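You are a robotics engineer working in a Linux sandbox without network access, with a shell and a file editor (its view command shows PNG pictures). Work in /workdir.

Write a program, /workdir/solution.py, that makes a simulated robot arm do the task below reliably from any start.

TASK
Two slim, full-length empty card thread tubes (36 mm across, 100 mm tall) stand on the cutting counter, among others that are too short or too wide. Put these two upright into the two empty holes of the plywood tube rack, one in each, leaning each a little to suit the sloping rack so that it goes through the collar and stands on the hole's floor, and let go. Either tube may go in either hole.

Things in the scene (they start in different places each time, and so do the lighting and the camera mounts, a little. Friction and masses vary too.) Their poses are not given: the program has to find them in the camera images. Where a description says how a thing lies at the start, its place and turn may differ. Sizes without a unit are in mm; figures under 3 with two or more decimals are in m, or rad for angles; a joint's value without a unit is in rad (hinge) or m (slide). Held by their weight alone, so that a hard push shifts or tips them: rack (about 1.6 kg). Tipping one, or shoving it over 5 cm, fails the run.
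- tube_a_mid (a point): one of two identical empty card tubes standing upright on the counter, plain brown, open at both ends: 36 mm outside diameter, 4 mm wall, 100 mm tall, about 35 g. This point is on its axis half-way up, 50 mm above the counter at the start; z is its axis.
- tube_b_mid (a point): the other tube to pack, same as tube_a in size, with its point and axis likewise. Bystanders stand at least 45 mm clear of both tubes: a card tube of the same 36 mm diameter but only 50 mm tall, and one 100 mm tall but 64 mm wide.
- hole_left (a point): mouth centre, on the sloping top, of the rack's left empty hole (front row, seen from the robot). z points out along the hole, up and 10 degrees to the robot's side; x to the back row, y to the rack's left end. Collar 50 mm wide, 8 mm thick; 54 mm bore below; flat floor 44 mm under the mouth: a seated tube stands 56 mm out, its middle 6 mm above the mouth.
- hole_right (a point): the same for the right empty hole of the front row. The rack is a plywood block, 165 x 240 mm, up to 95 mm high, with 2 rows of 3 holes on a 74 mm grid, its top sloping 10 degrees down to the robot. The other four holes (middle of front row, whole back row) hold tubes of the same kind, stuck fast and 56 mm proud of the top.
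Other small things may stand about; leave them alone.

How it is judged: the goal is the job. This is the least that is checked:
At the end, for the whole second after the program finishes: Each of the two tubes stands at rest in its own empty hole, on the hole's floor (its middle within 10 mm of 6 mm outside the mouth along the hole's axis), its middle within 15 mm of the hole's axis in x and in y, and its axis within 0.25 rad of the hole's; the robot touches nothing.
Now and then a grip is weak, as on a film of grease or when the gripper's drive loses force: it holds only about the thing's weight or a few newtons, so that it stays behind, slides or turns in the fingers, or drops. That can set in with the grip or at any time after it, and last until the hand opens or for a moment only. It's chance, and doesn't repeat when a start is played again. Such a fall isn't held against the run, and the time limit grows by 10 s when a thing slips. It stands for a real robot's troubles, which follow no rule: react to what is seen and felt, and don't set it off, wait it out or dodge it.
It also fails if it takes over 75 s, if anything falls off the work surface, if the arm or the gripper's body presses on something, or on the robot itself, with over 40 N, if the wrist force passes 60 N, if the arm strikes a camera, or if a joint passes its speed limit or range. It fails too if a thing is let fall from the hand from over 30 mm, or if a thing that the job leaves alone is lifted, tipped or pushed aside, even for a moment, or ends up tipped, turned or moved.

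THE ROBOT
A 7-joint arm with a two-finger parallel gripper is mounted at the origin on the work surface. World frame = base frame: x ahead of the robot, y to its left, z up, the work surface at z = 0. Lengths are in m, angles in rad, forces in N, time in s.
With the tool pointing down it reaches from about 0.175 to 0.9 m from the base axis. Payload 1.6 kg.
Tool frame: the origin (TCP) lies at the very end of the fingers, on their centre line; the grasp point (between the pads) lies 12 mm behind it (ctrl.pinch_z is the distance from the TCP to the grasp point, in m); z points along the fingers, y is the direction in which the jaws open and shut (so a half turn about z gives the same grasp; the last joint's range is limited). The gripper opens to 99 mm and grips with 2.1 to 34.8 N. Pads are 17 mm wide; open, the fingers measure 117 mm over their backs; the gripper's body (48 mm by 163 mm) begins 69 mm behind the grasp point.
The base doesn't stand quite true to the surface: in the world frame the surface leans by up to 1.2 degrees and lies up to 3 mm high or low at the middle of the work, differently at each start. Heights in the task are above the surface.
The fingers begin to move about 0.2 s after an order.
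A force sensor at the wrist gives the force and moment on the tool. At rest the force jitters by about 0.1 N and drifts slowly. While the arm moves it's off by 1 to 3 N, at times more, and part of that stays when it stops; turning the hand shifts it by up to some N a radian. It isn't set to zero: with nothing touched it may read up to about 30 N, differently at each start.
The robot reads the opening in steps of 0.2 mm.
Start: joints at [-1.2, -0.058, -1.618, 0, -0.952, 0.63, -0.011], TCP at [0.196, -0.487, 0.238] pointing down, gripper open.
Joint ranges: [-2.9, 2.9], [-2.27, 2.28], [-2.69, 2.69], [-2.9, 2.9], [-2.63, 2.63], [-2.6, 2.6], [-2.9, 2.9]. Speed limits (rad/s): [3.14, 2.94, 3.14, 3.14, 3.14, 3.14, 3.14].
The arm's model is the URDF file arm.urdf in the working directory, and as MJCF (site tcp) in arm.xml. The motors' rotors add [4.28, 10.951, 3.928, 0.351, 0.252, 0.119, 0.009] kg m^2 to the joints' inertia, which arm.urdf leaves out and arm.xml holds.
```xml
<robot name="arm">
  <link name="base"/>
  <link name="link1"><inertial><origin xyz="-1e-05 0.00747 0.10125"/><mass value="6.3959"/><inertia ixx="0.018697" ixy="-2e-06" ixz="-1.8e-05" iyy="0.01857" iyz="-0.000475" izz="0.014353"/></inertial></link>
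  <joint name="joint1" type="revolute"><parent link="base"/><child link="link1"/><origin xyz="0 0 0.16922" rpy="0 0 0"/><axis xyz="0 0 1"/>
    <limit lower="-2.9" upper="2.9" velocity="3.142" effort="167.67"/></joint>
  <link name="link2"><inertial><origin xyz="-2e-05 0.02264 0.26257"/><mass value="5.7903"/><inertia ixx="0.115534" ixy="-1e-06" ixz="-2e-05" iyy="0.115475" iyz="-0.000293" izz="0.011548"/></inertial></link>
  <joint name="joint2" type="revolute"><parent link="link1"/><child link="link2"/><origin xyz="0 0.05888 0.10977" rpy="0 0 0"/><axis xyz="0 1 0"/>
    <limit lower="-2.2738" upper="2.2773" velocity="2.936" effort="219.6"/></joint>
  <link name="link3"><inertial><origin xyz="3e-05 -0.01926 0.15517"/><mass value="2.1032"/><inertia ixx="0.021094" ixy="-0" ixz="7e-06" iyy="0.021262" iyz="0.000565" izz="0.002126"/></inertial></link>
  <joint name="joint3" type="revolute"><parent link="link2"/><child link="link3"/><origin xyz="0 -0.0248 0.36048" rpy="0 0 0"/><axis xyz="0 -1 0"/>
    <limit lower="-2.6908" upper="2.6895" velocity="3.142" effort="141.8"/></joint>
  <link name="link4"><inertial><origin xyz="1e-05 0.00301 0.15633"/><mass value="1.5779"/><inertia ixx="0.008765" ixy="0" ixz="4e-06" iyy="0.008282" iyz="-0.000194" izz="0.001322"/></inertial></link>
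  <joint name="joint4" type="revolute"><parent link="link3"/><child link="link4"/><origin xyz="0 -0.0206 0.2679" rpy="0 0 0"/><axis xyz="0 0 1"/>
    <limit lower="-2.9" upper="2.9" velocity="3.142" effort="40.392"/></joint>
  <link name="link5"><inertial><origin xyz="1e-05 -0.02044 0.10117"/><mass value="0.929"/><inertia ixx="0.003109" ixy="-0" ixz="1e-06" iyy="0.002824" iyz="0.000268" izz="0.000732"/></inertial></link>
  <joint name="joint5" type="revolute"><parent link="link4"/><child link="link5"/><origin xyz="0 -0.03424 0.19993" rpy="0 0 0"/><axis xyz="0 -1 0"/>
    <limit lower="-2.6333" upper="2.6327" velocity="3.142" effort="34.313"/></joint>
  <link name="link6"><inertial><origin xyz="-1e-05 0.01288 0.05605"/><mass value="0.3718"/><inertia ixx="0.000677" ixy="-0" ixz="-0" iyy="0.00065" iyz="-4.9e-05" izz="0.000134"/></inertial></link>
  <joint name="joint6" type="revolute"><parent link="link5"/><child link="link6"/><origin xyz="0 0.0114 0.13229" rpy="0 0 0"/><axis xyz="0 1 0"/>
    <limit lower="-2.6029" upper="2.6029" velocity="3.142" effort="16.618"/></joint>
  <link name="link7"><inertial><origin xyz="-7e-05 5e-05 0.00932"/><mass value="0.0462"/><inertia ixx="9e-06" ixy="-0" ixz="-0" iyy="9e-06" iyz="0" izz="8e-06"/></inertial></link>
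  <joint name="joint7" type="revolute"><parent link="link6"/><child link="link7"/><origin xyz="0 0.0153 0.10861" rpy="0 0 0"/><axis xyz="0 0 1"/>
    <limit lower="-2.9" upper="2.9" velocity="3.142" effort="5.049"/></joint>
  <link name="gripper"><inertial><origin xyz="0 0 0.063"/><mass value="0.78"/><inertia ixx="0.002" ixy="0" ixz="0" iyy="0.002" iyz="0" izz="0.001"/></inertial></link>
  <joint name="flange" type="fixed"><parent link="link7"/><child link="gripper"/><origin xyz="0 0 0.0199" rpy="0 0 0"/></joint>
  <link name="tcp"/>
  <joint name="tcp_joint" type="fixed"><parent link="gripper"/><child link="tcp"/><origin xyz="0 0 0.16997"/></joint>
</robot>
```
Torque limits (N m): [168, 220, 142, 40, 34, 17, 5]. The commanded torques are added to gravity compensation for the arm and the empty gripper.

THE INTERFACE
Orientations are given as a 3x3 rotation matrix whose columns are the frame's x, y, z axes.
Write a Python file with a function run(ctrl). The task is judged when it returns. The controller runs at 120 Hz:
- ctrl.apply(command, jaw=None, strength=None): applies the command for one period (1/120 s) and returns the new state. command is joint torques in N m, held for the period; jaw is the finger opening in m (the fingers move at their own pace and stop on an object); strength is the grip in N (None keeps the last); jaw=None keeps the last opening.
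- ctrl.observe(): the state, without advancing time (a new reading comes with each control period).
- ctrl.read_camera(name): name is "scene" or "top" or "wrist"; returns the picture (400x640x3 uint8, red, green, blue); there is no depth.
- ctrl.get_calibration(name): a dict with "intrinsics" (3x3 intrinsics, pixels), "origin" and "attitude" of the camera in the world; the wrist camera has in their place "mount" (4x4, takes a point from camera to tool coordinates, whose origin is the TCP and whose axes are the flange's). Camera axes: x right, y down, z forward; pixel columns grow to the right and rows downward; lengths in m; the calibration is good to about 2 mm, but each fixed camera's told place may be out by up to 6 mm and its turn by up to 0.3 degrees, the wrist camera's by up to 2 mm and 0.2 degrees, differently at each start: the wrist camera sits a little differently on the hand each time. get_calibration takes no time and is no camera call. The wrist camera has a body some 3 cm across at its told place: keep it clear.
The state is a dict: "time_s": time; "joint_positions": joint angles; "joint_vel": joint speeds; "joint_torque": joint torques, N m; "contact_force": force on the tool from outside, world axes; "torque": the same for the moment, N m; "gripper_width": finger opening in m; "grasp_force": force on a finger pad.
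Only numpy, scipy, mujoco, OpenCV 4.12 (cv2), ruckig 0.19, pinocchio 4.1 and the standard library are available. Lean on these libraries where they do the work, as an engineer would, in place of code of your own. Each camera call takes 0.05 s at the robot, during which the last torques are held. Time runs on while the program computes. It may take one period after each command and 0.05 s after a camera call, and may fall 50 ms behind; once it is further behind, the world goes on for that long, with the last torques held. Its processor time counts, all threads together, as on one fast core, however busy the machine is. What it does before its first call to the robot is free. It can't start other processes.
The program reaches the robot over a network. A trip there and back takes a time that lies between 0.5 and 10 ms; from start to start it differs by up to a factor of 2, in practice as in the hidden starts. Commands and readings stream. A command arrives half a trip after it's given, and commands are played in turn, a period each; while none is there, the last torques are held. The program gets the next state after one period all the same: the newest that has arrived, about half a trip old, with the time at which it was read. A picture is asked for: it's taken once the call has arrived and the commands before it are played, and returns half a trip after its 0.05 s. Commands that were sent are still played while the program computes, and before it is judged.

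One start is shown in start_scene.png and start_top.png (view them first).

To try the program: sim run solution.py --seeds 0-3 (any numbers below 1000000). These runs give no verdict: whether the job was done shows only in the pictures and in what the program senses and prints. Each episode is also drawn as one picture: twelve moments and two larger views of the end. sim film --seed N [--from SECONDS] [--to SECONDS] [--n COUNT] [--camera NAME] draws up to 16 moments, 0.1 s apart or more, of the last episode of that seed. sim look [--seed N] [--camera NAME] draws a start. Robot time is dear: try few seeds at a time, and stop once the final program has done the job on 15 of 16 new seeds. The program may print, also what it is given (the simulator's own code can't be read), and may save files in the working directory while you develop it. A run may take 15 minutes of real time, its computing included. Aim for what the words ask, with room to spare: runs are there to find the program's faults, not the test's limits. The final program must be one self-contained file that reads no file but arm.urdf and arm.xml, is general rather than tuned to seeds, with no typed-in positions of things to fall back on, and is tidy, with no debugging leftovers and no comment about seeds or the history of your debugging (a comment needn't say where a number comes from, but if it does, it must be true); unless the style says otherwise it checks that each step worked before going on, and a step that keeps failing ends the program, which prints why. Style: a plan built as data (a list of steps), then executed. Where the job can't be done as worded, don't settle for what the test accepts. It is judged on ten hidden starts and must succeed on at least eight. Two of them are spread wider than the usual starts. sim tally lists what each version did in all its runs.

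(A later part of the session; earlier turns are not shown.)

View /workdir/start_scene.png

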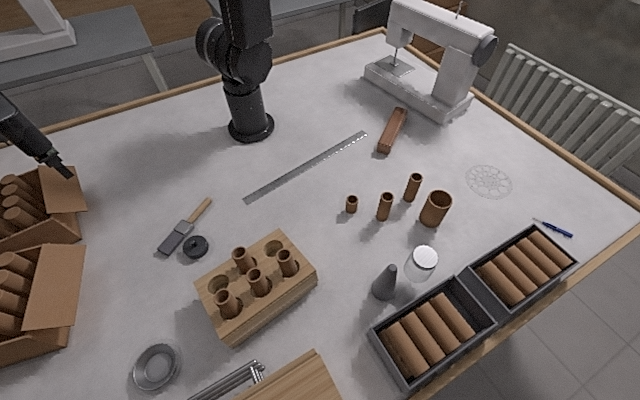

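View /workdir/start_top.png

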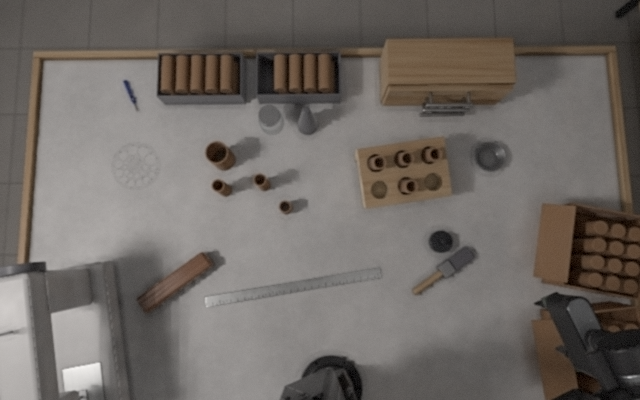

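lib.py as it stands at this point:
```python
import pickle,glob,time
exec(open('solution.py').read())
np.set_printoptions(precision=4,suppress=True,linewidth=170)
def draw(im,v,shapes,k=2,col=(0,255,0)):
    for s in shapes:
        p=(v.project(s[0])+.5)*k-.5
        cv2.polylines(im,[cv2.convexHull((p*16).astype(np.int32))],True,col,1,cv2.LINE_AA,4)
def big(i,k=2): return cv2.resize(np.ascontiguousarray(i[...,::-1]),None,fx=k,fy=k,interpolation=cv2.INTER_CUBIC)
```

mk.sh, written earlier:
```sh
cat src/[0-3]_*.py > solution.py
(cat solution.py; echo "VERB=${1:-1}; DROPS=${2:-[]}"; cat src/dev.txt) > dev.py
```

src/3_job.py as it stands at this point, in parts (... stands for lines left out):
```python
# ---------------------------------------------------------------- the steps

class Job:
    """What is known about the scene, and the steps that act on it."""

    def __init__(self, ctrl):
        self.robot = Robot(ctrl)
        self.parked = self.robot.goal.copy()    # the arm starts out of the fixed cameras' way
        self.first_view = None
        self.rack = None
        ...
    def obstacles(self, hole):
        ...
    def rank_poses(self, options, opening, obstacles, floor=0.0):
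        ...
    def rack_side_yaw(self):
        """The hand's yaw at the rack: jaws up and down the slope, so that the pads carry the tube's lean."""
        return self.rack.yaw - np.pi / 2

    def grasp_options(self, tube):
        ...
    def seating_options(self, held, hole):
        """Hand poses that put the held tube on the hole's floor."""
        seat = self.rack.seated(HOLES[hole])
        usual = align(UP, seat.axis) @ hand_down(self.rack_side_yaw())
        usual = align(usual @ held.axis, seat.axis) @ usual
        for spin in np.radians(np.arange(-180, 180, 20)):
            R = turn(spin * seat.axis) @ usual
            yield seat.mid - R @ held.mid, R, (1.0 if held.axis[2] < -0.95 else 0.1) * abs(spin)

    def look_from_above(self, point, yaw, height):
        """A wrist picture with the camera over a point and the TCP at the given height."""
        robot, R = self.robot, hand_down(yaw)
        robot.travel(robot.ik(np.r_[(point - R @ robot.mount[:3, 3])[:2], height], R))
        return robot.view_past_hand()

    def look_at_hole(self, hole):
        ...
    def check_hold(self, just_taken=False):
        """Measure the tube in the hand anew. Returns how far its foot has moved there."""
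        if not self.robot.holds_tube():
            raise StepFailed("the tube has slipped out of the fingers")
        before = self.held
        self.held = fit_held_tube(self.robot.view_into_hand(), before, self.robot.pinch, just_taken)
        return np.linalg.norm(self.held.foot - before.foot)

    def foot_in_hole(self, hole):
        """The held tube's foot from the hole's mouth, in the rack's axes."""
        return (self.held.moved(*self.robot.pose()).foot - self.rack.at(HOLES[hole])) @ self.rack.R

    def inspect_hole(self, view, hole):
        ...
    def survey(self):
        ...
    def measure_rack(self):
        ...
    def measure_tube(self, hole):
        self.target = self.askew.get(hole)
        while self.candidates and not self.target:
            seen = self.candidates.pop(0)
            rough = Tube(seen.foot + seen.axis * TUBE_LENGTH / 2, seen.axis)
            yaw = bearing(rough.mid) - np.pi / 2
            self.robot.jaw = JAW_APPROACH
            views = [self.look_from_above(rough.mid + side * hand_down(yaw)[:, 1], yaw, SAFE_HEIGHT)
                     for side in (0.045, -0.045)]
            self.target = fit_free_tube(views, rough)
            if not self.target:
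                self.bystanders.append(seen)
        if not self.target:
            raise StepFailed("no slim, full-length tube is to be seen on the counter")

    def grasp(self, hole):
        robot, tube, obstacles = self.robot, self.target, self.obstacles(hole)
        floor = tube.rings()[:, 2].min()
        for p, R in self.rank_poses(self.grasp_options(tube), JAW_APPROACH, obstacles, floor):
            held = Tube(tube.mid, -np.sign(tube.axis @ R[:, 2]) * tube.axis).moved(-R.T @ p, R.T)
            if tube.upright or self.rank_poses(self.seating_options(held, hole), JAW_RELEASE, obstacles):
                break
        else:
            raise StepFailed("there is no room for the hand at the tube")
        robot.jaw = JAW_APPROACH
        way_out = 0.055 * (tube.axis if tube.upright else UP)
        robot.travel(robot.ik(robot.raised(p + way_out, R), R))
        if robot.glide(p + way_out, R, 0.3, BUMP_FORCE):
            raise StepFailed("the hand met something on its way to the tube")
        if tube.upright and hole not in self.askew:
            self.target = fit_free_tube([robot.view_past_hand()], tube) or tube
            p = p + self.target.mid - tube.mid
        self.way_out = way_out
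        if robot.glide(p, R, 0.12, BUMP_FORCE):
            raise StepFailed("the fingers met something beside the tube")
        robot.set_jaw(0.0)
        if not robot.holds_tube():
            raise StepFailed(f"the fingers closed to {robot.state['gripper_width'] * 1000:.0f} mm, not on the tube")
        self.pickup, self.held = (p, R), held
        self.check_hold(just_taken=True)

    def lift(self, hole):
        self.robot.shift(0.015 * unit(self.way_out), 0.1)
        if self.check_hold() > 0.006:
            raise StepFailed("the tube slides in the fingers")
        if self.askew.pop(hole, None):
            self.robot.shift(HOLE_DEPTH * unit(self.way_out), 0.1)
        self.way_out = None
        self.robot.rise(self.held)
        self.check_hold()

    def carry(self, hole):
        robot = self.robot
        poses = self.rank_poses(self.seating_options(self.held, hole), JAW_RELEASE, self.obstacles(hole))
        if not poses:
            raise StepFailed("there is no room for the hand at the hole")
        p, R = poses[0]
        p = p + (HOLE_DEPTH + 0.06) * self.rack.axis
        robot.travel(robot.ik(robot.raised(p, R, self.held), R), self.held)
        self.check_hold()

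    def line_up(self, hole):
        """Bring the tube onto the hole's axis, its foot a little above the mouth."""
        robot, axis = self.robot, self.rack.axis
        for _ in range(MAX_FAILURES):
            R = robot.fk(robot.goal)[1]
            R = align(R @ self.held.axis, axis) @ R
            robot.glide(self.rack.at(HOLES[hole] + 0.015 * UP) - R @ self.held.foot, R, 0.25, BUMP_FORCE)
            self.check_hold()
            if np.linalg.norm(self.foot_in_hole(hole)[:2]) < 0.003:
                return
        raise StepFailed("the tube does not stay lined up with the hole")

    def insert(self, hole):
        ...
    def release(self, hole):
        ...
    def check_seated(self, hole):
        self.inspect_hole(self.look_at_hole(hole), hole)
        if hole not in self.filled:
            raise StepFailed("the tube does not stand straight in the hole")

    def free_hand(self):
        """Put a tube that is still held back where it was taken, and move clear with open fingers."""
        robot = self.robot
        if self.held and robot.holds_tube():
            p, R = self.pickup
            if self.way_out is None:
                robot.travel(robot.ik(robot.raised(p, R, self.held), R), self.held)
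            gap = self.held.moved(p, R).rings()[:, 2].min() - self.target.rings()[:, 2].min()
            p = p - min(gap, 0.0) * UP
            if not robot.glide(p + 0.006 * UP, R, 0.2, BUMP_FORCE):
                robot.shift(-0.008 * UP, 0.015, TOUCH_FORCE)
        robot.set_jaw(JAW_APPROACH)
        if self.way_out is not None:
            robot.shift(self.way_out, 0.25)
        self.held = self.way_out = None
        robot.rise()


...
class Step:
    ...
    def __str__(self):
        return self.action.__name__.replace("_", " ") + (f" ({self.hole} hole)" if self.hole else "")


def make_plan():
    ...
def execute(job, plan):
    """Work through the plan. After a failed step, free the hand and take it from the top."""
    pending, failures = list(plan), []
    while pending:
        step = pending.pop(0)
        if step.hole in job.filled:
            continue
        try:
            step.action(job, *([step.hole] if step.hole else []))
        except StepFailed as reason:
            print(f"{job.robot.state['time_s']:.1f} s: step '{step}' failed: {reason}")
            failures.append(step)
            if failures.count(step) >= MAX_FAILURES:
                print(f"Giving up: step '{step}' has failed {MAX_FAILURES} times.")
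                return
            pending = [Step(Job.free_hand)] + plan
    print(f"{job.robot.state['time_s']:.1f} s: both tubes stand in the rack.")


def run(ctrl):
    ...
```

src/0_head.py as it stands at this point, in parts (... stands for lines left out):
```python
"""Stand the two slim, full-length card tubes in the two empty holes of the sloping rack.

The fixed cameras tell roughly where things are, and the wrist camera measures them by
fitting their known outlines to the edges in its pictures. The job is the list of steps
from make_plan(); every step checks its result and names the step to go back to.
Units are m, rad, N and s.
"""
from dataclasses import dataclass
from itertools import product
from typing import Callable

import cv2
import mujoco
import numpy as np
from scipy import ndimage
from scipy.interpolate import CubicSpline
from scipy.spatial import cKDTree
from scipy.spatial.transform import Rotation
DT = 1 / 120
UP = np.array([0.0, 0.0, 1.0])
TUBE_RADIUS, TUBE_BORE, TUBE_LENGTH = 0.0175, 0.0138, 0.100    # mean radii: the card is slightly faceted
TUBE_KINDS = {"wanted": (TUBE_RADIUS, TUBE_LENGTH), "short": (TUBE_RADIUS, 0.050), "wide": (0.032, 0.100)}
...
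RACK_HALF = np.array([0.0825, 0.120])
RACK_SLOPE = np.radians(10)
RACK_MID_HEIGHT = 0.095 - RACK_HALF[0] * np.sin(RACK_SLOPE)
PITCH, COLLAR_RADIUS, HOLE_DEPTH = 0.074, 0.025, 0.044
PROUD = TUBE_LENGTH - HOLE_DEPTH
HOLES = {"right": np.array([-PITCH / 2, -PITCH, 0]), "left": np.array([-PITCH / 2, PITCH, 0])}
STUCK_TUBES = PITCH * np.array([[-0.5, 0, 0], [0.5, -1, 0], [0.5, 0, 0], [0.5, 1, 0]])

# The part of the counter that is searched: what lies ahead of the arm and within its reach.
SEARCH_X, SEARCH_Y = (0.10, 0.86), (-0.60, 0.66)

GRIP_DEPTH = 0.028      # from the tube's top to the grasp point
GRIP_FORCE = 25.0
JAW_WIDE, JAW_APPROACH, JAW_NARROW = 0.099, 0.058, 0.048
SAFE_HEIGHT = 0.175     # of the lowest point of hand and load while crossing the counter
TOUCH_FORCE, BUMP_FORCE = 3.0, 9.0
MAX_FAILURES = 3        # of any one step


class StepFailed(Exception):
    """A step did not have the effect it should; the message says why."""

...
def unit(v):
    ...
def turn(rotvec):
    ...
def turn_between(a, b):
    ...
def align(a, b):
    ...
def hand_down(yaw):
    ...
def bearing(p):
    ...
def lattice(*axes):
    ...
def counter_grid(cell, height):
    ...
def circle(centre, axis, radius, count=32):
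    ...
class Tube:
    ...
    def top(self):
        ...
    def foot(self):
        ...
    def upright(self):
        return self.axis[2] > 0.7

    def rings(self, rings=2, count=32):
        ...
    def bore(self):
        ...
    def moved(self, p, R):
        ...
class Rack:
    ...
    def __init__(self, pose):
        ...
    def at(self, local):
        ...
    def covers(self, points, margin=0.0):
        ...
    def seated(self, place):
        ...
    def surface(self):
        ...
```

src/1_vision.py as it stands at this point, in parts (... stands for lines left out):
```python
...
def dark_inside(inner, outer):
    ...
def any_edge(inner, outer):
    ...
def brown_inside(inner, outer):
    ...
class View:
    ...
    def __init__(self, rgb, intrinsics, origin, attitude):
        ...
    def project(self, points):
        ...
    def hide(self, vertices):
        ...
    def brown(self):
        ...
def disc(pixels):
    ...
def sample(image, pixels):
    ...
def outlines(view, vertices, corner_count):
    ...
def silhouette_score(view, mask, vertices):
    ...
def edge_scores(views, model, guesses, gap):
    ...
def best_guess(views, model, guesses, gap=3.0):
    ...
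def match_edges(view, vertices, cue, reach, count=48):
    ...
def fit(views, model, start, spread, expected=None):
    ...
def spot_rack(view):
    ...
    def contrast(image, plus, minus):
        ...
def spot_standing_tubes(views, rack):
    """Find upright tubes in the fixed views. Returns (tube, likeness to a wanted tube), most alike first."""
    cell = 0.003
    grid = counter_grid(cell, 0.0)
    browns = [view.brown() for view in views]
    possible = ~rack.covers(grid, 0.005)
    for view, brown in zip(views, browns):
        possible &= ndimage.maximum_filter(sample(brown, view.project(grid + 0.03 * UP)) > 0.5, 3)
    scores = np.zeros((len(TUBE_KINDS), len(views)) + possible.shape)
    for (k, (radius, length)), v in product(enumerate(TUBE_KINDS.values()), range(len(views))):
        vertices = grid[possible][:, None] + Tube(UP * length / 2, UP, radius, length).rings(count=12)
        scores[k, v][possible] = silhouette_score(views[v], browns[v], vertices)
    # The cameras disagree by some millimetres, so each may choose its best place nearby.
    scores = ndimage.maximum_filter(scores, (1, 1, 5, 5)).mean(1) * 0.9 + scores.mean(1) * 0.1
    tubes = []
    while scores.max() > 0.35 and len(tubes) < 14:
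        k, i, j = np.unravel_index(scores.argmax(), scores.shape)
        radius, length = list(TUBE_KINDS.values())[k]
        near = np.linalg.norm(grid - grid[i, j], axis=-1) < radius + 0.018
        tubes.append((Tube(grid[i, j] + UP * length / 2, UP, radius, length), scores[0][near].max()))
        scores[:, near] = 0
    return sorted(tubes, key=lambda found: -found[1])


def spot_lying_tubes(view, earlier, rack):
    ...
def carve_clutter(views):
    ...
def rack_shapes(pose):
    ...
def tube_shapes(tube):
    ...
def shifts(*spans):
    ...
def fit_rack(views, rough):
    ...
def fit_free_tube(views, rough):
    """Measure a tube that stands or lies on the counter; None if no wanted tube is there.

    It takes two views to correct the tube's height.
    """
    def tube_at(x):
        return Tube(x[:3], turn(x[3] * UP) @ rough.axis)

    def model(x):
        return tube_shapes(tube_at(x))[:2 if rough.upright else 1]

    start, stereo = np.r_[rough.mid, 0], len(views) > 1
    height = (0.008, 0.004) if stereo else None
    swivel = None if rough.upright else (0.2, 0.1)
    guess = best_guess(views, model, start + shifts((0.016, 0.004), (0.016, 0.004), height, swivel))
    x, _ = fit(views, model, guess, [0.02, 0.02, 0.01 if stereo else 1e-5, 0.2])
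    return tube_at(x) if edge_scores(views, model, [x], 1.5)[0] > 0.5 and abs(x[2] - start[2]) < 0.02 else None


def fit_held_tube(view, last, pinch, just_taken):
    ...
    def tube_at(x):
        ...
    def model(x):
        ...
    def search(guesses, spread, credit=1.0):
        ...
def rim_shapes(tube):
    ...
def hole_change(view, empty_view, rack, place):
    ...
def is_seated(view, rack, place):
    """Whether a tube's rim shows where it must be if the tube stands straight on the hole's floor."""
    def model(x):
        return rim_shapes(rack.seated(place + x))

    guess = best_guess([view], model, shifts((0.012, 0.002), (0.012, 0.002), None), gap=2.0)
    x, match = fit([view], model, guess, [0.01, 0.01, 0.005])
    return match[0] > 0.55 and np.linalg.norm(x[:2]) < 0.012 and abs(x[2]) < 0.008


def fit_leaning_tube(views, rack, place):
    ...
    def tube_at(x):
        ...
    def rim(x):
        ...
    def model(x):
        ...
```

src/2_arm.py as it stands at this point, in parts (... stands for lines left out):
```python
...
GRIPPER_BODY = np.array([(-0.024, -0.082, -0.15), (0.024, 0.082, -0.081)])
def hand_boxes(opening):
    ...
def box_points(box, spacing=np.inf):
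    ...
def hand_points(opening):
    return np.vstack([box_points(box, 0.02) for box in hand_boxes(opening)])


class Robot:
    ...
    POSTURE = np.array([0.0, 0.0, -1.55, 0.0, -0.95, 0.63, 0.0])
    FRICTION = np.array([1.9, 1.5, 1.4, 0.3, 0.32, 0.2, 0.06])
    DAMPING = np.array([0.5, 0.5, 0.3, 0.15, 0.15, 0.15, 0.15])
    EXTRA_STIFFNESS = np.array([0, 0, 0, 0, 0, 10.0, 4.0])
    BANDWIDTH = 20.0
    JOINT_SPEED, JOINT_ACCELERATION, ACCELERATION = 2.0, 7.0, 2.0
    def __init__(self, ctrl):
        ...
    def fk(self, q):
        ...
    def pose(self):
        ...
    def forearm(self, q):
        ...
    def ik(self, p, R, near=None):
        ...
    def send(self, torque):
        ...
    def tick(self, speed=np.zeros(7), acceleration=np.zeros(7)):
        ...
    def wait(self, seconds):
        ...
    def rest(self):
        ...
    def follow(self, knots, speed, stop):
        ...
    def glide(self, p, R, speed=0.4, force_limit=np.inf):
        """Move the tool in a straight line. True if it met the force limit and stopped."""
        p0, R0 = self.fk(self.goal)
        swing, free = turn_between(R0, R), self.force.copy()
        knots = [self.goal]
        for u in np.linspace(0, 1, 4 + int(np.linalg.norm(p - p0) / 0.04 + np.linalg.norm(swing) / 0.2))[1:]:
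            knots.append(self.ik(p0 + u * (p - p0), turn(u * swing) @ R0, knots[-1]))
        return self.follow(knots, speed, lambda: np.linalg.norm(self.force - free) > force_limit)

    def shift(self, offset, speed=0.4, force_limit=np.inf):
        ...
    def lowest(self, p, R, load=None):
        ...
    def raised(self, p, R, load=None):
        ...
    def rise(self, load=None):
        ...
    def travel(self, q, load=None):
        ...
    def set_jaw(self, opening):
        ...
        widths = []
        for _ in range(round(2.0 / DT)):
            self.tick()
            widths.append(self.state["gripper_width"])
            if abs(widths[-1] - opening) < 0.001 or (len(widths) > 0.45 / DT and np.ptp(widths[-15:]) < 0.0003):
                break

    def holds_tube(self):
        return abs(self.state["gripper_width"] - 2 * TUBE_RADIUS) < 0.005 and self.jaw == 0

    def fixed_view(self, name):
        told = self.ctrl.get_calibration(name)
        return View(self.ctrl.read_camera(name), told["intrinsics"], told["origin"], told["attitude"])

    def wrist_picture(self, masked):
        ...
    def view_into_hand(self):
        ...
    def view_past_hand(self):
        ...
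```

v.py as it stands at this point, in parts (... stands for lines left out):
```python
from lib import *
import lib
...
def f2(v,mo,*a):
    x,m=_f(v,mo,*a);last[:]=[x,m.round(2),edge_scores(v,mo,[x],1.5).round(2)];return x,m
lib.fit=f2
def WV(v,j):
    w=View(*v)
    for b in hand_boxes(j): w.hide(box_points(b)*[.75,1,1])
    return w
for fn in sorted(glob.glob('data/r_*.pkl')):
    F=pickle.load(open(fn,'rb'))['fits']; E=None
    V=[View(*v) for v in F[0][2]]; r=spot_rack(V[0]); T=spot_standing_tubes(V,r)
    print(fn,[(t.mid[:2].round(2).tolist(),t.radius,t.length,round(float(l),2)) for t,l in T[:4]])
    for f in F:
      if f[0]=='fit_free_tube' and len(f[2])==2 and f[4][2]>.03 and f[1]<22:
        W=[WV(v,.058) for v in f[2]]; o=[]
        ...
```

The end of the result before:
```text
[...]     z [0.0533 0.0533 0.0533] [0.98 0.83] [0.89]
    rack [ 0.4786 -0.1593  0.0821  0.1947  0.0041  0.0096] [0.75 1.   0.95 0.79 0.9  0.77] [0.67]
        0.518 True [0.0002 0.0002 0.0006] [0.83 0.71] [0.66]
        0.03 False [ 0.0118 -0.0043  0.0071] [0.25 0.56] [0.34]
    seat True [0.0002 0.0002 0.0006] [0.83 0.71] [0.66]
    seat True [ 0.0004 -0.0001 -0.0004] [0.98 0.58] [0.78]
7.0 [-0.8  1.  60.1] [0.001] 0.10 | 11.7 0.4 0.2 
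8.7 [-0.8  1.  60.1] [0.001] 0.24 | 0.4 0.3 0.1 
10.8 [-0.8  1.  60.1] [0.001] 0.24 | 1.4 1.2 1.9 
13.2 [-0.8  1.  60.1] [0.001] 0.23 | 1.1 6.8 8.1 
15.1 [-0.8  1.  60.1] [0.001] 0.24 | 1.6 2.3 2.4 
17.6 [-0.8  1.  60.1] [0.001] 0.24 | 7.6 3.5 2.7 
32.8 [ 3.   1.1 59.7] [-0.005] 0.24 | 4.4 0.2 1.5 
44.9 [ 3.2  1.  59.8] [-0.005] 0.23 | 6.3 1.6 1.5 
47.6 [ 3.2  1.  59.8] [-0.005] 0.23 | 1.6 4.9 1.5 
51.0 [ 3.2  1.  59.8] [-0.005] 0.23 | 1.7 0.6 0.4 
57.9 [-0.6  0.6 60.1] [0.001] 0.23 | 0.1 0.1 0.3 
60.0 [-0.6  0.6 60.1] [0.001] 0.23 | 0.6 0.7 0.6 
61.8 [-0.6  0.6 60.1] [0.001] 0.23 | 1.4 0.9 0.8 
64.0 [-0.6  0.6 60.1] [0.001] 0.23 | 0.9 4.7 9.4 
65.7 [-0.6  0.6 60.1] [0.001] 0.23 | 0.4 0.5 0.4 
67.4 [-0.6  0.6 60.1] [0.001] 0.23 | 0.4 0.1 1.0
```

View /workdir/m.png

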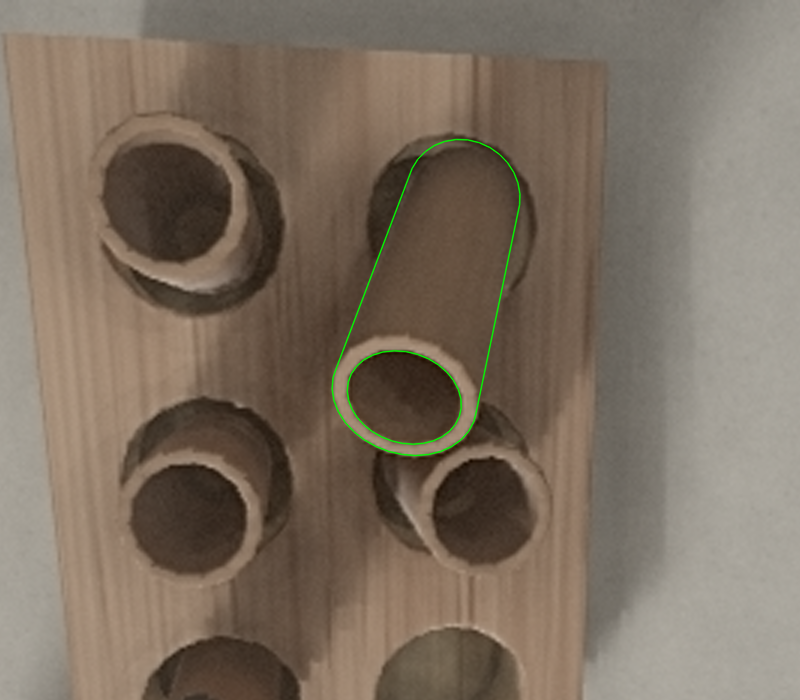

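```bash
cd /workdir; cat > src/3_job.py <<'E'
# ---------------------------------------------------------------- the steps

@dataclass
class HandPose:
    p: np.ndarray
    R: np.ndarray
    opening: float
    cost: float


class Job:
    """What is known about the scene, and the steps that act on it."""

    def __init__(self, ctrl):
        self.robot = Robot(ctrl)
        self.parked = self.robot.goal.copy()    # the arm starts out of the fixed cameras' way
        self.first_view = None  # from the top camera, before anything was touched
        self.empty_views = {}   # hole -> wrist view of it while it was empty
        self.rack = None
        self.filled = set()     # holes with a seated tube
        self.leaning = {}       # hole -> tube that leans in it
        self.candidates = []    # tubes on the counter that look like the wanted ones
        self.bystanders = []
        self.fixtures = None    # points on the robot's base and the fixed cameras
        self.clutter = None     # points where something may be
        self.target = None      # the tube being fetched, where it was found
        self.pickup = None      # the hand's pose when it took that tube
        self.held = None        # that tube while it is in the hand, in tool coordinates
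        self.way_out = None     # while the fingers are down at a tube: the move that takes them off it

    # -- choosing poses

    def obstacles(self, hole):
        tubes = self.candidates + self.bystanders + [self.rack.seated(HOLES[name]) for name in self.filled]
        tubes += [tube for name, tube in self.leaning.items() if name != hole]
        return cKDTree(np.vstack([self.rack.surface(), self.fixtures] + [tube.rings(15, 16) for tube in tubes]))

    def rank_poses(self, options, obstacles, floor=0.0):
        """Of some hand poses, those that are in reach and clear of things, best first."""
        robot, ranked = self.robot, []
        hands = {opening: hand_points(opening) for opening in (JAW_APPROACH, JAW_NARROW)}
        for pose in options:
            try:
                high = robot.ik(pose.p + SAFE_HEIGHT * UP, pose.R)
                low = robot.ik(pose.p, pose.R, high)
            except StepFailed:
                continue
            hand, arm = hands[pose.opening], np.vstack([robot.forearm(low), robot.forearm(high)])
            points = np.vstack([pose.p + hand @ pose.R.T, pose.p + pose.R @ robot.mount[:3, 3], arm])
            radii = np.r_[np.zeros(len(hand)), 0.025, np.full(len(arm), 0.055)]
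            room = (obstacles.query(points, distance_upper_bound=0.075)[0] - radii).min()
            if room < 0.004 or (points[:, 2] - radii).min() < floor or np.any(np.abs(low) > robot.limits - 0.1):
                continue
            crowding = np.mean(self.clutter.query(points, distance_upper_bound=0.065)[0] < radii + 0.01)
            pose.cost += 200 * max(0.0, 0.018 - room) + 20 * crowding
            ranked.append(pose)
        return sorted(ranked, key=lambda pose: pose.cost)

    def rack_side_yaw(self):
        """The hand's yaw at the rack: jaws up and down the slope, so that the pads carry the tube's lean."""
        return self.rack.yaw - np.pi / 2

    def grasp_options(self, tube, depth):
        """Ways to take a tube at a depth from its end: along it if it stands, aslant if it lies."""
        ways = []
        if tube.upright:
            now = self.robot.pose()[1]
            for yaw in np.radians(np.arange(0, 360, 15)):
                R = align(UP, tube.axis) @ hand_down(yaw)
                ways.append((tube.top - depth * tube.axis, R, 0.3 * np.linalg.norm(turn_between(now, R))))
        else:
            for axis, half_turn, slant in product((tube.axis, -tube.axis), (0, np.pi), np.radians([45, 30, 15])):
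                R = turn(slant * np.cross(UP, axis)) @ hand_down(bearing(axis) + half_turn)
                ways.append((tube.mid + (TUBE_LENGTH / 2 - depth) * axis + 0.002 * UP, R, -4 * slant))
        return [HandPose(grip - R @ self.robot.pinch, R, opening, cost + tightness)
                for grip, R, cost in ways for opening, tightness in ((JAW_APPROACH, 0.0), (JAW_NARROW, 0.7))]

    def seating_options(self, held, hole):
        """Hand poses that put the held tube on the hole's floor."""
        seat, options = self.rack.seated(HOLES[hole]), []
        usual = align(UP, seat.axis) @ hand_down(self.rack_side_yaw())
        usual = align(usual @ held.axis, seat.axis) @ usual
        spin_cost = 2.0 if held.axis[2] < -0.95 else 0.1
        for spin in np.radians(np.arange(-180, 180, 20)):
            R = turn(spin * seat.axis) @ usual
            options.append(HandPose(seat.mid - R @ held.mid, R, JAW_NARROW, spin_cost * abs(spin)))
        return options

    def choose_grasp(self, hole):
        """The best grasp from which the target can be seated, and the tube's pose in the hand then."""
        tube, obstacles = self.target, self.obstacles(hole)
        for depth in GRIP_DEPTHS:
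            for pose in self.rank_poses(self.grasp_options(tube, depth), obstacles, tube.lowest):
                from_its_top = Tube(tube.mid, -np.sign(tube.axis @ pose.R[:, 2]) * tube.axis)
                held = from_its_top.moved(-pose.R.T @ pose.p, pose.R.T)
                if self.rank_poses(self.seating_options(held, hole), obstacles):
                    return pose, held
        raise StepFailed("there is no room for the hand at the tube")

    # -- looking and feeling

    def look_from_above(self, point, yaw, height):
        """A wrist picture with the camera over a point and the TCP at the given height."""
        robot, R = self.robot, hand_down(yaw)
        robot.travel(robot.ik(np.r_[(point - R @ robot.mount[:3, 3])[:2], height], R))
        return robot.view_past_hand()

    def look_at_hole(self, hole, offset=(0, 0, 0)):
        self.robot.rise()
        self.robot.jaw = JAW_WIDE
        return self.look_from_above(self.rack.at(HOLES[hole] * [1, 0.7, 0] + offset), self.rack_side_yaw(), 0.22)

    def inspect_hole(self, view, hole):
        """Note whether a hole is empty, is filled, or has a tube leaning in it."""
        place = HOLES[hole]
        self.filled.discard(hole)
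        self.leaning.pop(hole, None)
        if hole_change(view, self.empty_views.setdefault(hole, view), self.rack, place) < 0.12:
            return
        if is_seated(view, self.rack, place):
            self.filled.add(hole)
            return
        tube = fit_leaning_tube([view, self.look_at_hole(hole, (-0.04, -0.03, 0))], self.rack, place)
        if not tube:
            raise StepFailed(f"the {hole} hole is blocked, and no tube can be made out there")
        self.leaning[hole] = tube

    def check_hold(self, just_taken=False):
        """Measure the tube in the hand anew. Returns how far its foot has moved there."""
        view, before = self.robot.view_into_hand(), self.held
        if not self.robot.holds_tube():
            raise StepFailed(f"no tube in the fingers (opening {self.robot.state['gripper_width'] * 1000:.0f} mm)")
        self.held = fit_held_tube(view, before, self.robot.pinch, just_taken)
        return np.linalg.norm(self.held.foot - before.foot)

    def foot_in_hole(self, hole):
        """The held tube's foot from the hole's mouth, in the rack's axes."""
        return (self.held.moved(*self.robot.pose()).foot - self.rack.at(HOLES[hole])) @ self.rack.R

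    def glide_freely(self, p, R, speed):
        if self.robot.glide(p, R, speed, BUMP_FORCE):
            raise StepFailed("the hand met something on its way")

    # -- the steps

    def survey(self):
        robot = self.robot
        if self.first_view:
            robot.travel(self.parked)
        robot.rest()
        top, scene = robot.fixed_view("top"), robot.fixed_view("scene")
        self.rack = self.rack or spot_rack(top)
        if not self.first_view:
            clutter = carve_clutter([top, scene])
            self.first_view, self.clutter = top, cKDTree(clutter[~self.rack.covers(clutter, 0.02)])
            posts = [Tube(0.2 * UP, UP, 0.11, 0.4)] + [Tube(view.origin, UP, 0.08, 0.16) for view in (top, scene)]
            self.fixtures = np.vstack([post.rings(20) for post in posts])
        lying = spot_lying_tubes(top, self.first_view, self.rack)
        self.candidates, self.bystanders = list(lying), []
        for tube, likeness in spot_standing_tubes([top, scene], self.rack):
            if likeness < 0.7 and any(other.covers(tube.foot, 0.012) for other in lying):
                continue
            if likeness > 0.5:
                self.candidates.append(Tube(tube.foot + UP * TUBE_LENGTH / 2, UP, tube.radius))
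            else:
                self.bystanders.append(tube)

    def measure_rack(self):
        views = [self.look_at_hole(hole) for hole in HOLES]
        self.rack = fit_rack(views, self.rack)
        for view, hole in zip(views, HOLES):
            self.inspect_hole(view, hole)

    def measure_tube(self, hole):
        self.target = self.leaning.get(hole)
        self.robot.jaw = JAW_APPROACH
        while self.candidates and not self.target:
            seen = self.candidates.pop(0)
            yaw = bearing(seen.mid)
            views = [self.look_from_above(seen.mid + side * hand_down(yaw)[:, 1], yaw, SAFE_HEIGHT)
                     for side in (-0.045, 0.045)]
            self.target = fit_free_tube(views, Tube(seen.mid, seen.axis))
            if not self.target:
                self.bystanders.append(seen)
        if not self.target:
            raise StepFailed("no slim, full-length tube is to be seen on the counter")
        for others in (self.candidates, self.bystanders):
            others[:] = [tube for tube in others if not self.target.covers(tube.mid, 0.012)]

    def grasp(self, hole):
        robot, tube = self.robot, self.target
        pose, held = self.choose_grasp(hole)
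        way_out = 0.055 * (tube.axis if tube.upright else UP)
        robot.jaw = pose.opening
        robot.travel(robot.ik(robot.raised(pose.p + way_out, pose.R), pose.R))
        self.glide_freely(pose.p + way_out, pose.R, 0.25)
        if tube.upright and hole not in self.leaning:
            self.target = fit_free_tube([robot.view_past_hand()], tube) or tube
            pose.p += self.target.mid - tube.mid
        self.pickup, self.way_out = pose, way_out
        self.glide_freely(pose.p, pose.R, 0.1)
        robot.set_jaw(0.0)
        self.held = held
        self.check_hold(just_taken=True)

    def lift(self, hole):
        robot = self.robot
        clear = 0.015 + (HOLE_DEPTH if self.leaning.pop(hole, None) else 0.0)
        p, R = self.pickup.p + clear * unit(self.way_out), self.pickup.R
        for stage, speed in ((p, 0.08), (robot.raised(p, R, self.held), 0.35)):
            self.glide_freely(stage, R, speed)
            if self.check_hold() > 0.006:
                raise StepFailed("the tube slides in the fingers")
        self.way_out = None

    def carry(self, hole):
        robot = self.robot
        poses = self.rank_poses(self.seating_options(self.held, hole), self.obstacles(hole))
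        if not poses:
            raise StepFailed("there is no room for the hand at the hole")
        p, R = poses[0].p + (HOLE_DEPTH + HOVER) * self.rack.axis, poses[0].R
        robot.travel(robot.ik(robot.raised(p, R, self.held), R), self.held)
        self.check_hold()

    def line_up(self, hole):
        """Bring the tube onto the hole's axis, its foot a little above the mouth."""
        for _ in range(MAX_FAILURES):
            R = self.robot.fk(self.robot.goal)[1]
            R = align(R @ self.held.axis, self.rack.axis) @ R
            self.glide_freely(self.rack.at(HOLES[hole] + HOVER * UP) - R @ self.held.foot, R, 0.2)
            self.check_hold()
            if np.linalg.norm(self.foot_in_hole(hole)[:2]) < 0.003:
                return
        raise StepFailed("the tube does not stay lined up with the hole")

    def insert(self, hole):
        """Go down the hole, the last part slowly, until its floor is felt."""
        robot, axis = self.robot, self.rack.axis
        if not robot.shift(-(self.foot_in_hole(hole)[2] + HOLE_DEPTH - 0.006) * axis, 0.07, 2 * TOUCH_FORCE):
            robot.shift(-0.014 * axis, 0.015, TOUCH_FORCE)
        self.check_hold()
        short = self.foot_in_hole(hole)[2] + HOLE_DEPTH
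        if short > 0.008:
            robot.shift((HOLE_DEPTH + HOVER - short) * axis, 0.1)
            raise StepFailed(f"the tube stopped {short * 1000:.0f} mm above the hole's floor")

    def release(self, hole):
        self.held, self.way_out = None, 0.075 * self.rack.axis
        self.robot.set_jaw(JAW_NARROW)
        if self.robot.state["gripper_width"] < JAW_NARROW - 0.004:
            raise StepFailed(f"the fingers do not let go at the {hole} hole")
        self.back_off()

    def check_seated(self, hole):
        self.inspect_hole(self.look_at_hole(hole), hole)
        if hole not in self.filled:
            raise StepFailed("the tube does not stand straight in the hole")

    def free_hand(self):
        """Put a tube that is still held back where it was taken, and move clear with open fingers."""
        if self.held and self.robot.holds_tube():
            self.put_back()
        self.held = None
        self.robot.set_jaw(max(self.robot.jaw, JAW_NARROW))
        self.back_off()

    def put_back(self):
        robot, tube, p, R = self.robot, self.target, self.pickup.p, self.pickup.R
        if tube.upright:
            R = align(R @ self.held.axis, tube.axis) @ R
            p = tube.mid - R @ self.held.mid
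        else:
            p = p + UP * max(0.0, tube.lowest - self.held.moved(p, R).lowest)
        if self.way_out is None:
            robot.travel(robot.ik(robot.raised(p, R, self.held), R), self.held)
            self.way_out = 0.055 * UP
        if not robot.glide(p + 0.005 * UP, R, 0.25, BUMP_FORCE):
            robot.shift(-0.007 * UP, 0.015, TOUCH_FORCE)

    def back_off(self):
        if self.way_out is not None:
            self.robot.shift(self.way_out, 0.25)
        self.way_out = None
        self.robot.rise()


# ---------------------------------------------------------------- the plan

@dataclass(frozen=True)
class Step:
    action: Callable
    hole: str = ""      # the hole that the step works for; it is left out once that hole is filled

    def __str__(self):
        return self.action.__name__.replace("_", " ") + (f" ({self.hole} hole)" if self.hole else "")


def make_plan():
    per_hole = [Job.measure_tube, Job.grasp, Job.lift, Job.carry,
                Job.line_up, Job.insert, Job.release, Job.check_seated]
    return [Step(Job.survey), Step(Job.measure_rack)] + [Step(action, hole) for hole in HOLES for action in per_hole]


def execute(job, plan):
    """Work through the plan. After a failed step, free the hand and take the plan from the top."""
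    pending, failures, verdict = list(plan), [], None
    while pending:
        step = pending.pop(0)
        if step.hole in job.filled:
            continue
        try:
            step.action(job, *([step.hole] if step.hole else []))
        except StepFailed as reason:
            print(f"{job.robot.state['time_s']:.1f} s: step '{step}' failed: {reason}")
            if verdict:
                break
            failures.append(step)
            if failures.count(step) >= MAX_FAILURES:
                verdict = f"Gave up: step '{step}' failed {MAX_FAILURES} times, last because {reason}."
            pending = [Step(Job.free_hand)] + ([] if verdict else plan)
    print(verdict or "Done: both tubes were seen standing in their holes.")


def run(ctrl):
    cv2.setNumThreads(1)
    job = Job(ctrl)
    execute(job, make_plan())
    job.robot.rest()
E
python3 - <<'E'
s=open('src/0_head.py').read()
s=s.replace("GRIP_DEPTH = 0.028      # from the tube's top to the grasp point","GRIP_DEPTHS = (0.028, 0.016, 0.006)     # from the tube's top to the grasp point; the deepest with room is used")
s=s.replace("TOUCH_FORCE, BUMP","HOVER = 0.015           # of the tube's foot over the mouth before it goes in\nTOUCH_FORCE, BUMP")
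s=s.replace('''        return self.axis[2] > 0.7
''','''        return self.axis[2] > 0.3

    @property
    def lowest(self):
        return self.rings()[:, 2].min()

    def covers(self, point, margin):
        along = (point - self.mid) @ self.axis
        across = np.linalg.norm(point - self.mid - along * self.axis)
        return abs(along) < self.length / 2 + margin and across < self.radius + margin
''').replace("every step checks its result and names the step to go back to.","every step checks its result, and after a failure the scene is read anew.")
open('src/0_head.py','w').write(s)
s=open('src/1_vision.py').read()
s=s.replace('''        possible &= ndimage.maximum_filter(sample(brown, view.project(grid + 0.03 * UP)) > 0.5, 3)
''','''        low, high = (sample(brown, view.project(grid + height * UP)) > 0.5 for height in (0.025, 0.075))
        possible &= ndimage.binary_closing(low | high, iterations=5)
''').replace("1.5)[0] > 0.5 and","1.5)[0] > 0.55 and").replace("match[0] > 0.55","match[0] > 0.5")
open('src/1_vision.py','w').write(s)
s=open('src/2_arm.py').read()
s=s.replace("    return np.vstack([box_points(box, 0.02) for box in hand_boxes(opening)])","    return np.vstack([box_points(box, 0.025 if box is GRIPPER_BODY else 0.01) for box in hand_boxes(opening)])")
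open('src/2_arm.py','w').write(s)
E
sed -i 's/carry insert/carry line_up insert/' src/dev.txt; sh mk.sh
cat > tl2.py <<'E'
exec(open('tl.py').read().split("F=pickle")[0])
F=pickle.load(open('data/r_392219.pkl','rb'))['fits']
j=Job(C(F)); t0=time.time(); j.survey(); print(time.time()-t0); j.rack=Rack([ 0.5932,-0.1866,0.0783,0.1097,-0.0043,0.0068])
j.target=Tube(np.array([ 0.5665, -0.2469,  0.0979]),unit(np.array([0.0869, 0.5726, 0.8152])));t0=time.time()
print(j.choose_grasp('right'),time.time()-t0)
import lib
for fn in sorted(glob.glob('data/r_*.pkl')):
    F=pickle.load(open(fn,'rb'))['fits']
    V=[View(*v) for v in F[0][2]]; T=spot_standing_tubes(V,Rack(F[0][4])); print(fn,[round(float(l),2) for t,l in T],end=' ')
    for f in F:
      if f[0]=='fit_free_tube' and len(f[2])==2 and f[1]<22:
        W=[View(*v) for v in f[2]]
        for t,l in T[2:]:
            if np.linalg.norm(t.mid[:2]-f[4][:2])<.16: print(t.radius,fit_free_tube(W,Tube(t.foot+.05*UP,UP)),end=' ')
    print()
E
python3 tl2.py
```

```text
0.5003461837768555
(HandPose(p=array([ 0.5674, -0.2409,  0.1065]), R=array([[ 0.2313,  0.969 , -0.0869],
       [ 0.7844, -0.2385, -0.5726],
       [-0.5756,  0.0643, -0.8152]]), opening=0.058, cost=np.float64(2.9789851872194517)), Tube(mid=array([-0.    ,  0.    ,  0.0105]), axis=array([ 0., -0., -1.]), radius=0.0175, length=0.1)) 0.07585620880126953
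data/r_350174.pkl [0.91, 0.89, 0.48, 0.47, 0.43, 0.42, 0.39, 0.37] 0.0175 None 0.032 None 0.032 None 
data/r_364495.pkl [0.92, 0.88, 0.5, 0.44, 0.41, 0.4, 0.4, 0.36, 0.36, 0.35, 0.34, 0.27] 0.0175 None 0.032 None 
data/r_371963.pkl [0.95, 0.94, 0.51, 0.49, 0.48, 0.41, 0.4, 0.25] 0.0175 None 0.032 None 
data/r_375367.pkl [0.98, 0.95, 0.55, 0.51, 0.48, 0.47, 0.47, 0.42, 0.4, 0.37, 0.31] 0.032 None 0.0175 None 
data/r_380790.pkl [0.91, 0.84, 0.54, 0.5, 0.5, 0.49, 0.48, 0.45, 0.43, 0.41, 0.4, 0.39] 0.0175 None 0.0175 None 0.0175 None 
data/r_385706.pkl [0.93, 0.92, 0.52, 0.5, 0.5, 0.46, 0.44, 0.42, 0.41, 0.35, 0.35, 0.3, 0.28, 0.28] 
data/r_392219.pkl [0.91, 0.91, 0.52, 0.49, 0.38, 0.37, 0.36, 0.26, 0.26] 0.0175 None 
data/r_405591.pkl [0.92, 0.8, 0.47, 0.47, 0.42, 0.41, 0.4, 0.38, 0.36, 0.35, 0.2] 0.032 None 0.0175 None 0.032 None 0.0175 None 
data/r_419849.pkl [0.99, 0.86, 0.54, 0.45, 0.43, 0.42, 0.38, 0.37, 0.36, 0.36, 0.35, 0.35] 0.0175 None
```

```bash
cd /workdir; python3 - <<'E'
s=open('src/2_arm.py').read()
s=s.replace('''        return self.follow(knots, speed, lambda: np.linalg.norm(self.force - free) > force_limit)
''','''        stopped = self.follow(knots, speed, lambda: np.linalg.norm(self.force - free) > force_limit or self.lost_tube())
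        self.check_grip()
        return stopped
''')
s=s.replace('''    def holds_tube(self):
        return abs(self.state["gripper_width"] - 2 * TUBE_RADIUS) < 0.005 and self.jaw == 0
''','''    def lost_tube(self):
        return self.jaw == 0 and abs(self.state["gripper_width"] - 2 * TUBE_RADIUS) > 0.005

    def check_grip(self):
        if self.lost_tube():
            raise StepFailed(f"the fingers hold no tube (opening {self.state['gripper_width'] * 1000:.0f} mm)")
''')
open('src/2_arm.py','w').write(s)
s=open('src/3_job.py').read()
s=s.replace('''        if not self.robot.holds_tube():
            raise StepFailed(f"no tube in the fingers (opening {self.robot.state['gripper_width'] * 1000:.0f} mm)")
''','''        self.robot.check_grip()
''').replace("self.held and self.robot.holds_tube()","self.held and not self.robot.lost_tube()")
open('src/3_job.py','w').write(s)
s=open('src/dev.txt').read()
s=s.replace("class Tap:","""_gl=Robot.glide; _sd=Robot.send
def _send(self,t):
    _sd(self,t)
    if 'f0' in CUR: CUR['fm']=max(CUR['fm'],np.linalg.norm(self.force-CUR['f0']))
def _glide(self,p,R,speed=.4,force_limit=np.inf):
    CUR['f0']=self.force.copy(); CUR['fm']=0
    r=_gl(self,p,R,speed,force_limit)
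    if force_limit>TOUCH_FORCE and CUR['fm']>.5*force_limit: print('     force',CUR['step'],CUR['t'],round(CUR['fm'],1),force_limit)
    return r
Robot.glide=_glide; Robot.send=_send
class Tap:""")
open('src/dev.txt','w').write(s)
E
sh mk.sh 0 "[('carry',1,.6),('lift',2,1.25),('carry',1,1.3),('line_up',2,.0),('carry',2,.8),('insert',1,0)]"; sim run dev.py --seeds 9-14
```

```text
seed 9: ran (57.89 s, 6.97 s of it while the program computed)
  peaks (forces smoothed over 0.04 s; joint_speed as a share of its limit): {'wrist_N': 12.13, 'joint_speed': 0.64}
  printed:
    key 392219
        tubes [([0.57, 0.38], 0.0175, 0.1, 0.91), ([0.5, 0.43], 0.0175, 0.1, 0.91), ([0.59, 0.19], 0.0175, 0.05, 0.52), ([0.47, 0.15], 0.032, 0.1, 0.49)] rack [ 0.6    -0.184   0.0807  0.0698]
    INJECT ('insert', 1, 0) 13.975
    14.3 s: step 'insert (right hole)' failed: the fingers hold no tube (opening 42 mm)
        tubes [([0.5, 0.43], 0.0175, 0.1, 0.95), ([0.58, 0.2], 0.0175, 0.05, 0.52), ([0.47, 0.15], 0.032, 0.1, 0.49), ([0.35, 0.43], 0.0175, 0.05, 0.38)] rack [ 0.5932 -0.1866  0.0782  0.1103]
         force insert 31.1917 18.3 6.0
         held 31.3 [-2.3 -1.9 59.9] [-0.    0.02 -1.  ] [0.33 0.33]
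    31.9 s: step 'insert (right hole)' failed: the tube stopped 44 mm above the hole's floor
        tubes [([0.5, 0.43], 0.0175, 0.1, 0.96), ([0.59, 0.19], 0.0175, 0.05, 0.54), ([0.47, 0.15], 0.032, 0.1, 0.49), ([0.35, 0.43], 0.0175, 0.05, 0.38)] rack [ 0.5933 -0.1864  0.0779  0.1113]
         foot [ 0.0004 -0.0001 -0.044 ]
    Done: both tubes were seen standing in their holes.
seed 10: ran (76.61 s, 7.08 s of it while the program computed)
  peaks (forces smoothed over 0.04 s; joint_speed as a share of its limit): {'wrist_N': 5.72, 'joint_speed': 0.64}
  printed:
    key 418940
        tubes [([0.5, 0.14], 0.0175, 0.1, 0.98), ([0.55, 0.3], 0.0175, 0.1, 0.94), ([0.57, 0.16], 0.0175, 0.05, 0.67), ([0.47, 0.28], 0.032, 0.1, 0.47)] rack [ 0.572  -0.212   0.0807 -0.1396]
    INJECT ('carry', 1, 1.3) 11.2833
    11.8 s: step 'carry (right hole)' failed: the fingers hold no tube (opening 42 mm)
        lying [(array([ 0.432 , -0.136 ,  0.0175]), array([-0.6428,  0.766 ,  0.    ]))]
        tubes [([0.55, 0.3], 0.0175, 0.1, 0.95), ([0.57, 0.16], 0.0175, 0.05, 0.66), ([0.42, -0.11], 0.0175, 0.05, 0.51), ([0.47, 0.28], 0.032, 0.1, 0.47)] rack [ 0.5734 -0.2141  0.0763 -0.1461]
         held 22.1 [-63.    1.5  24.2] [ 0.87  0.01 -0.5 ] [0.09 0.31]
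         held 22.7 [-63.    1.5  24.2] [ 0.87  0.01 -0.5 ] [0.32 0.32]
         held 23.9 [-63.    1.5  24.2] [ 0.87  0.01 -0.5 ] [0.28 0.28]
         held 25.7 [-63.    1.5  24.2] [ 0.87  0.01 -0.5 ] [0.3 0.3]
         held 27.0 [-35.1   1.9   8.1] [ 0.87  0.01 -0.5 ] [0.18 0.26]
         force insert 28.725 8.2 6.0
         held 28.9 [-35.1   1.9   8.1] [ 0.87  0.01 -0.5 ] [0.26 0.26]
    29.6 s: step 'insert (right hole)' failed: the tube stopped 37 mm above the hole's floor
        lying [(array([ 0.432 , -0.136 ,  0.0175]), array([-0.6428,  0.766 ,  0.    ]))]
        tubes [([0.55, 0.3], 0.0175, 0.1, 0.94), ([0.57, 0.16], 0.0175, 0.05, 0.66), ([0.42, -0.11], 0.0175, 0.05, 0.49), ([0.47, 0.28], 0.032, 0.1, 0.48)] rack [ 0.5734 -0.2141  0.0762 -0.1458]
         foot [ 0.0013  0.     -0.0405]
         held 73.0 [-0.5  1.8 55.4] [-0.    0.01 -1.  ] [0.33 0.69]
         foot [ 0.0004 -0.0001 -0.0424]
    Done: both tubes were seen standing in their holes.
seed 11: ran (68.97 s, 6.0 s of it while the program computed)
  peaks (forces smoothed over 0.04 s; joint_speed as a share of its limit): {'wrist_N': 6.18, 'joint_speed': 0.64}
  printed:
    key 362124
        tubes [([0.54, 0.33], 0.0175, 0.1, 0.96), ([0.66, 0.04], 0.0175, 0.1, 0.93), ([0.47, 0.14], 0.0175, 0.05, 0.55), ([0.66, 0.34], 0.032, 0.1, 0.48)] rack [ 0.468  -0.172   0.0807 -0.2094]
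    INJECT ('carry', 1, 0.6) 11.8667
    14.0 s: step 'carry (right hole)' failed: the fingers hold no tube (opening 0 mm)
        lying [(array([0.632 , 0.22  , 0.0175]), array([-0.9848,  0.1736,  0.    ]))]
        tubes [([0.66, 0.04], 0.0175, 0.1, 0.93), ([0.47, 0.14], 0.0175, 0.05, 0.55), ([0.66, 0.34], 0.032, 0.1, 0.48), ([0.3, 0.32], 0.0175, 0.05, 0.47)] rack [ 0.4736 -0.1702  0.0752 -0.1906]
         held 24.8 [-50.1   0.3  39.4] [ 0.71  0.   -0.71] [0.29 0.32]
         held 25.4 [-36.6   0.2  56.3] [ 0.48  0.   -0.88] [0.16 0.3 ]
    25.4 s: step 'lift (right hole)' failed: the tube slides in the fingers
    26.0 s: step 'free hand' failed: the fingers hold no tube (opening 27 mm)
        lying [(array([0.632 , 0.22  , 0.0175]), array([-0.9848,  0.1736,  0.    ]))]
        tubes [([0.66, 0.04], 0.0175, 0.1, 0.93), ([0.47, 0.14], 0.0175, 0.05, 0.55), ([0.66, 0.34], 0.032, 0.1, 0.48), ([0.3, 0.32], 0.0175, 0.05, 0.47)] rack [ 0.4736 -0.1702  0.0753 -0.1902]
         foot [ 0.0006  0.0003 -0.0421]
         foot [ 0.0003 -0.     -0.0438]
    Done: both tubes were seen standing in their holes.
seed 12: ran (51.27 s, 8.22 s of it while the program computed)
  peaks (forces smoothed over 0.04 s; joint_speed as a share of its limit): {'wrist_N': 6.61, 'joint_speed': 0.64}
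  printed:
    key 368187
        tubes [([0.51, 0.16], 0.0175, 0.1, 0.98), ([0.63, 0.32], 0.0175, 0.1, 0.94), ([0.51, 0.3], 0.0175, 0.05, 0.5), ([0.63, 0.19], 0.032, 0.1, 0.48)] rack [ 0.468  -0.032   0.0807 -0.1396]
         foot [ 0.0004 -0.     -0.0425]
    INJECT ('line_up', 2, 0.0) 28.2167
    28.6 s: step 'line up (left hole)' failed: the fingers hold no tube (opening 42 mm)
        tubes [([0.51, 0.3], 0.0175, 0.05, 0.51), ([0.63, 0.19], 0.032, 0.1, 0.48), ([0.36, 0.44], 0.0175, 0.05, 0.43), ([0.84, -0.01], 0.0175, 0.1, 0.4)] rack [ 0.4679 -0.0363  0.0797 -0.1295]
    34.0 s: step 'grasp (left hole)' failed: there is no room for the hand at the tube
        tubes [([0.51, 0.3], 0.0175, 0.05, 0.51), ([0.63, 0.19], 0.032, 0.1, 0.48), ([0.36, 0.44], 0.0175, 0.05, 0.43), ([0.84, -0.01], 0.0175, 0.1, 0.4)] rack [ 0.4674 -0.0364  0.08   -0.1282]
    41.0 s: step 'grasp (left hole)' failed: there is no room for the hand at the tube
        tubes [([0.51, 0.3], 0.0175, 0.05, 0.51), ([0.63, 0.19], 0.032, 0.1, 0.48), ([0.36, 0.44], 0.0175, 0.05, 0.43), ([0.84, -0.01], 0.0175, 0.1, 0.41)] rack [ 0.4675 -0.0363  0.0799 -0.1284]
    48.0 s: step 'grasp (left hole)' failed: there is no room for the hand at the tube
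    Gave up: step 'grasp (left hole)' failed 3 times, last because there is no room for the hand at the tube.
seed 13: stopped at 34.89 s: the arm or the gripper's body pressed on something with over 40 N (arm wrist1 on carton1_c4) (34.89 s, 3.6 s of it while the program computed)
  peaks (forces smoothed over 0.04 s; joint_speed as a share of its limit): {'wrist_N': 1.81, 'joint_speed': 0.68}
  printed:
    key 413876
        tubes [([0.5, 0.11], 0.0175, 0.1, 0.97), ([0.54, 0.38], 0.0175, 0.1, 0.88), ([0.65, 0.17], 0.0175, 0.05, 0.55), ([0.36, 0.4], 0.0175, 0.1, 0.54)] rack [ 0.524  -0.252   0.0807  0.0698]
    INJECT ('carry', 1, 1.3) 11.05
    11.6 s: step 'carry (right hole)' failed: the fingers hold no tube (opening 42 mm)
        lying [(array([ 0.36  , -0.192 ,  0.0175]), array([-0.766 ,  0.6428,  0.    ])), (array([ 0.404 , -0.216 ,  0.0175]), array([-0.9397,  0.342 ,  0.    ]))]
        tubes [([0.54, 0.38], 0.0175, 0.1, 0.87), ([0.65, 0.17], 0.0175, 0.05, 0.56), ([0.36, 0.4], 0.0175, 0.1, 0.54), ([0.63, 0.32], 0.032, 0.1, 0.49)] rack [ 0.5183 -0.2576  0.0777  0.0941]
    17.5 s: step 'grasp (right hole)' failed: there is no room for the hand at the tube
        lying [(array([ 0.36  , -0.192 ,  0.0175]), array([-0.766 ,  0.6428,  0.    ])), (array([ 0.404 , -0.216 ,  0.0175]), array([-0.9397,  0.342 ,  0.    ]))]
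        tubes [([0.54, 0.38], 0.0175, 0.1, 0.88), ([0.65, 0.17], 0.0175, 0.05, 0.56), ([0.36, 0.4], 0.0175, 0.1, 0.54), ([0.63, 0.32], 0.032, 0.1, 0.49)] rack [ 0.5183 -0.2576  0.0776  0.0933]
seed 14: ran (52.05 s, 4.83 s of it while the program computed)
  peaks (forces smoothed over 0.04 s; joint_speed as a share of its limit): {'wrist_N': 6.1, 'joint_speed': 0.64}
  printed:
    key 384586
        tubes [([0.5, 0.44], 0.0175, 0.1, 0.95), ([0.4, 0.28], 0.0175, 0.1, 0.95), ([0.6, 0.15], 0.0175, 0.05, 0.52), ([0.41, 0.17], 0.032, 0.1, 0.49)] rack [ 0.452  -0.104   0.0807 -0.1396]
         foot [ 0.0003 -0.     -0.0435]
    INJECT ('carry', 2, 0.8) 27.1417
    28.8 s: step 'carry (left hole)' failed: the fingers hold no tube (opening 0 mm)
        lying [(array([0.472 , 0.072 , 0.0175]), array([0.9848, 0.1736, 0.    ]))]
        tubes [([0.45, 0.07], 0.0175, 0.05, 0.53), ([0.6, 0.15], 0.0175, 0.05, 0.52), ([0.51, 0.08], 0.0175, 0.05, 0.5), ([0.41, 0.17], 0.032, 0.1, 0.49)] rack [ 0.452  -0.1106  0.0787 -0.1405]
    36.1 s: step 'grasp (left hole)' failed: there is no room for the hand at the tube
        lying [(array([0.472 , 0.072 , 0.0175]), array([0.9848, 0.1736, 0.    ]))]
        tubes [([0.45, 0.07], 0.0175, 0.05, 0.53), ([0.6, 0.15], 0.0175, 0.05, 0.52), ([0.51, 0.08], 0.0175, 0.05, 0.5), ([0.41, 0.17], 0.032, 0.1, 0.49)] rack [ 0.452  -0.1107  0.0787 -0.1402]
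    43.1 s: step 'grasp (left hole)' failed: there is no room for the hand at the tube
        lying [(array([0.472 , 0.072 , 0.0175]), array([0.9848, 0.1736, 0.    ]))]
        tubes [([0.45, 0.07], 0.0175, 0.05, 0.53), ([0.6, 0.15], 0.0175, 0.05, 0.53), ([0.51, 0.08], 0.0175, 0.05, 0.49), ([0.41, 0.17], 0.032, 0.1, 0.49)] rack [ 0.452  -0.1107  0.0787 -0.1405]
    50.2 s: step 'grasp (left hole)' failed: there is no room for the hand at the tube
    Gave up: step 'grasp (left hole)' failed 3 times, last because there is no room for the hand at the tube.
seed 9 drawn, picture: /workdir/pics/film_17_9.png
seed 10 drawn, picture: /workdir/pics/film_17_10.png
seed 11 drawn, picture: /workdir/pics/film_17_11.png
seed 12 drawn, picture: /workdir/pics/film_17_12.png
seed 13 drawn, picture: /workdir/pics/film_17_13.png
seed 14 drawn, picture: /workdir/pics/film_17_14.png
6 run
```

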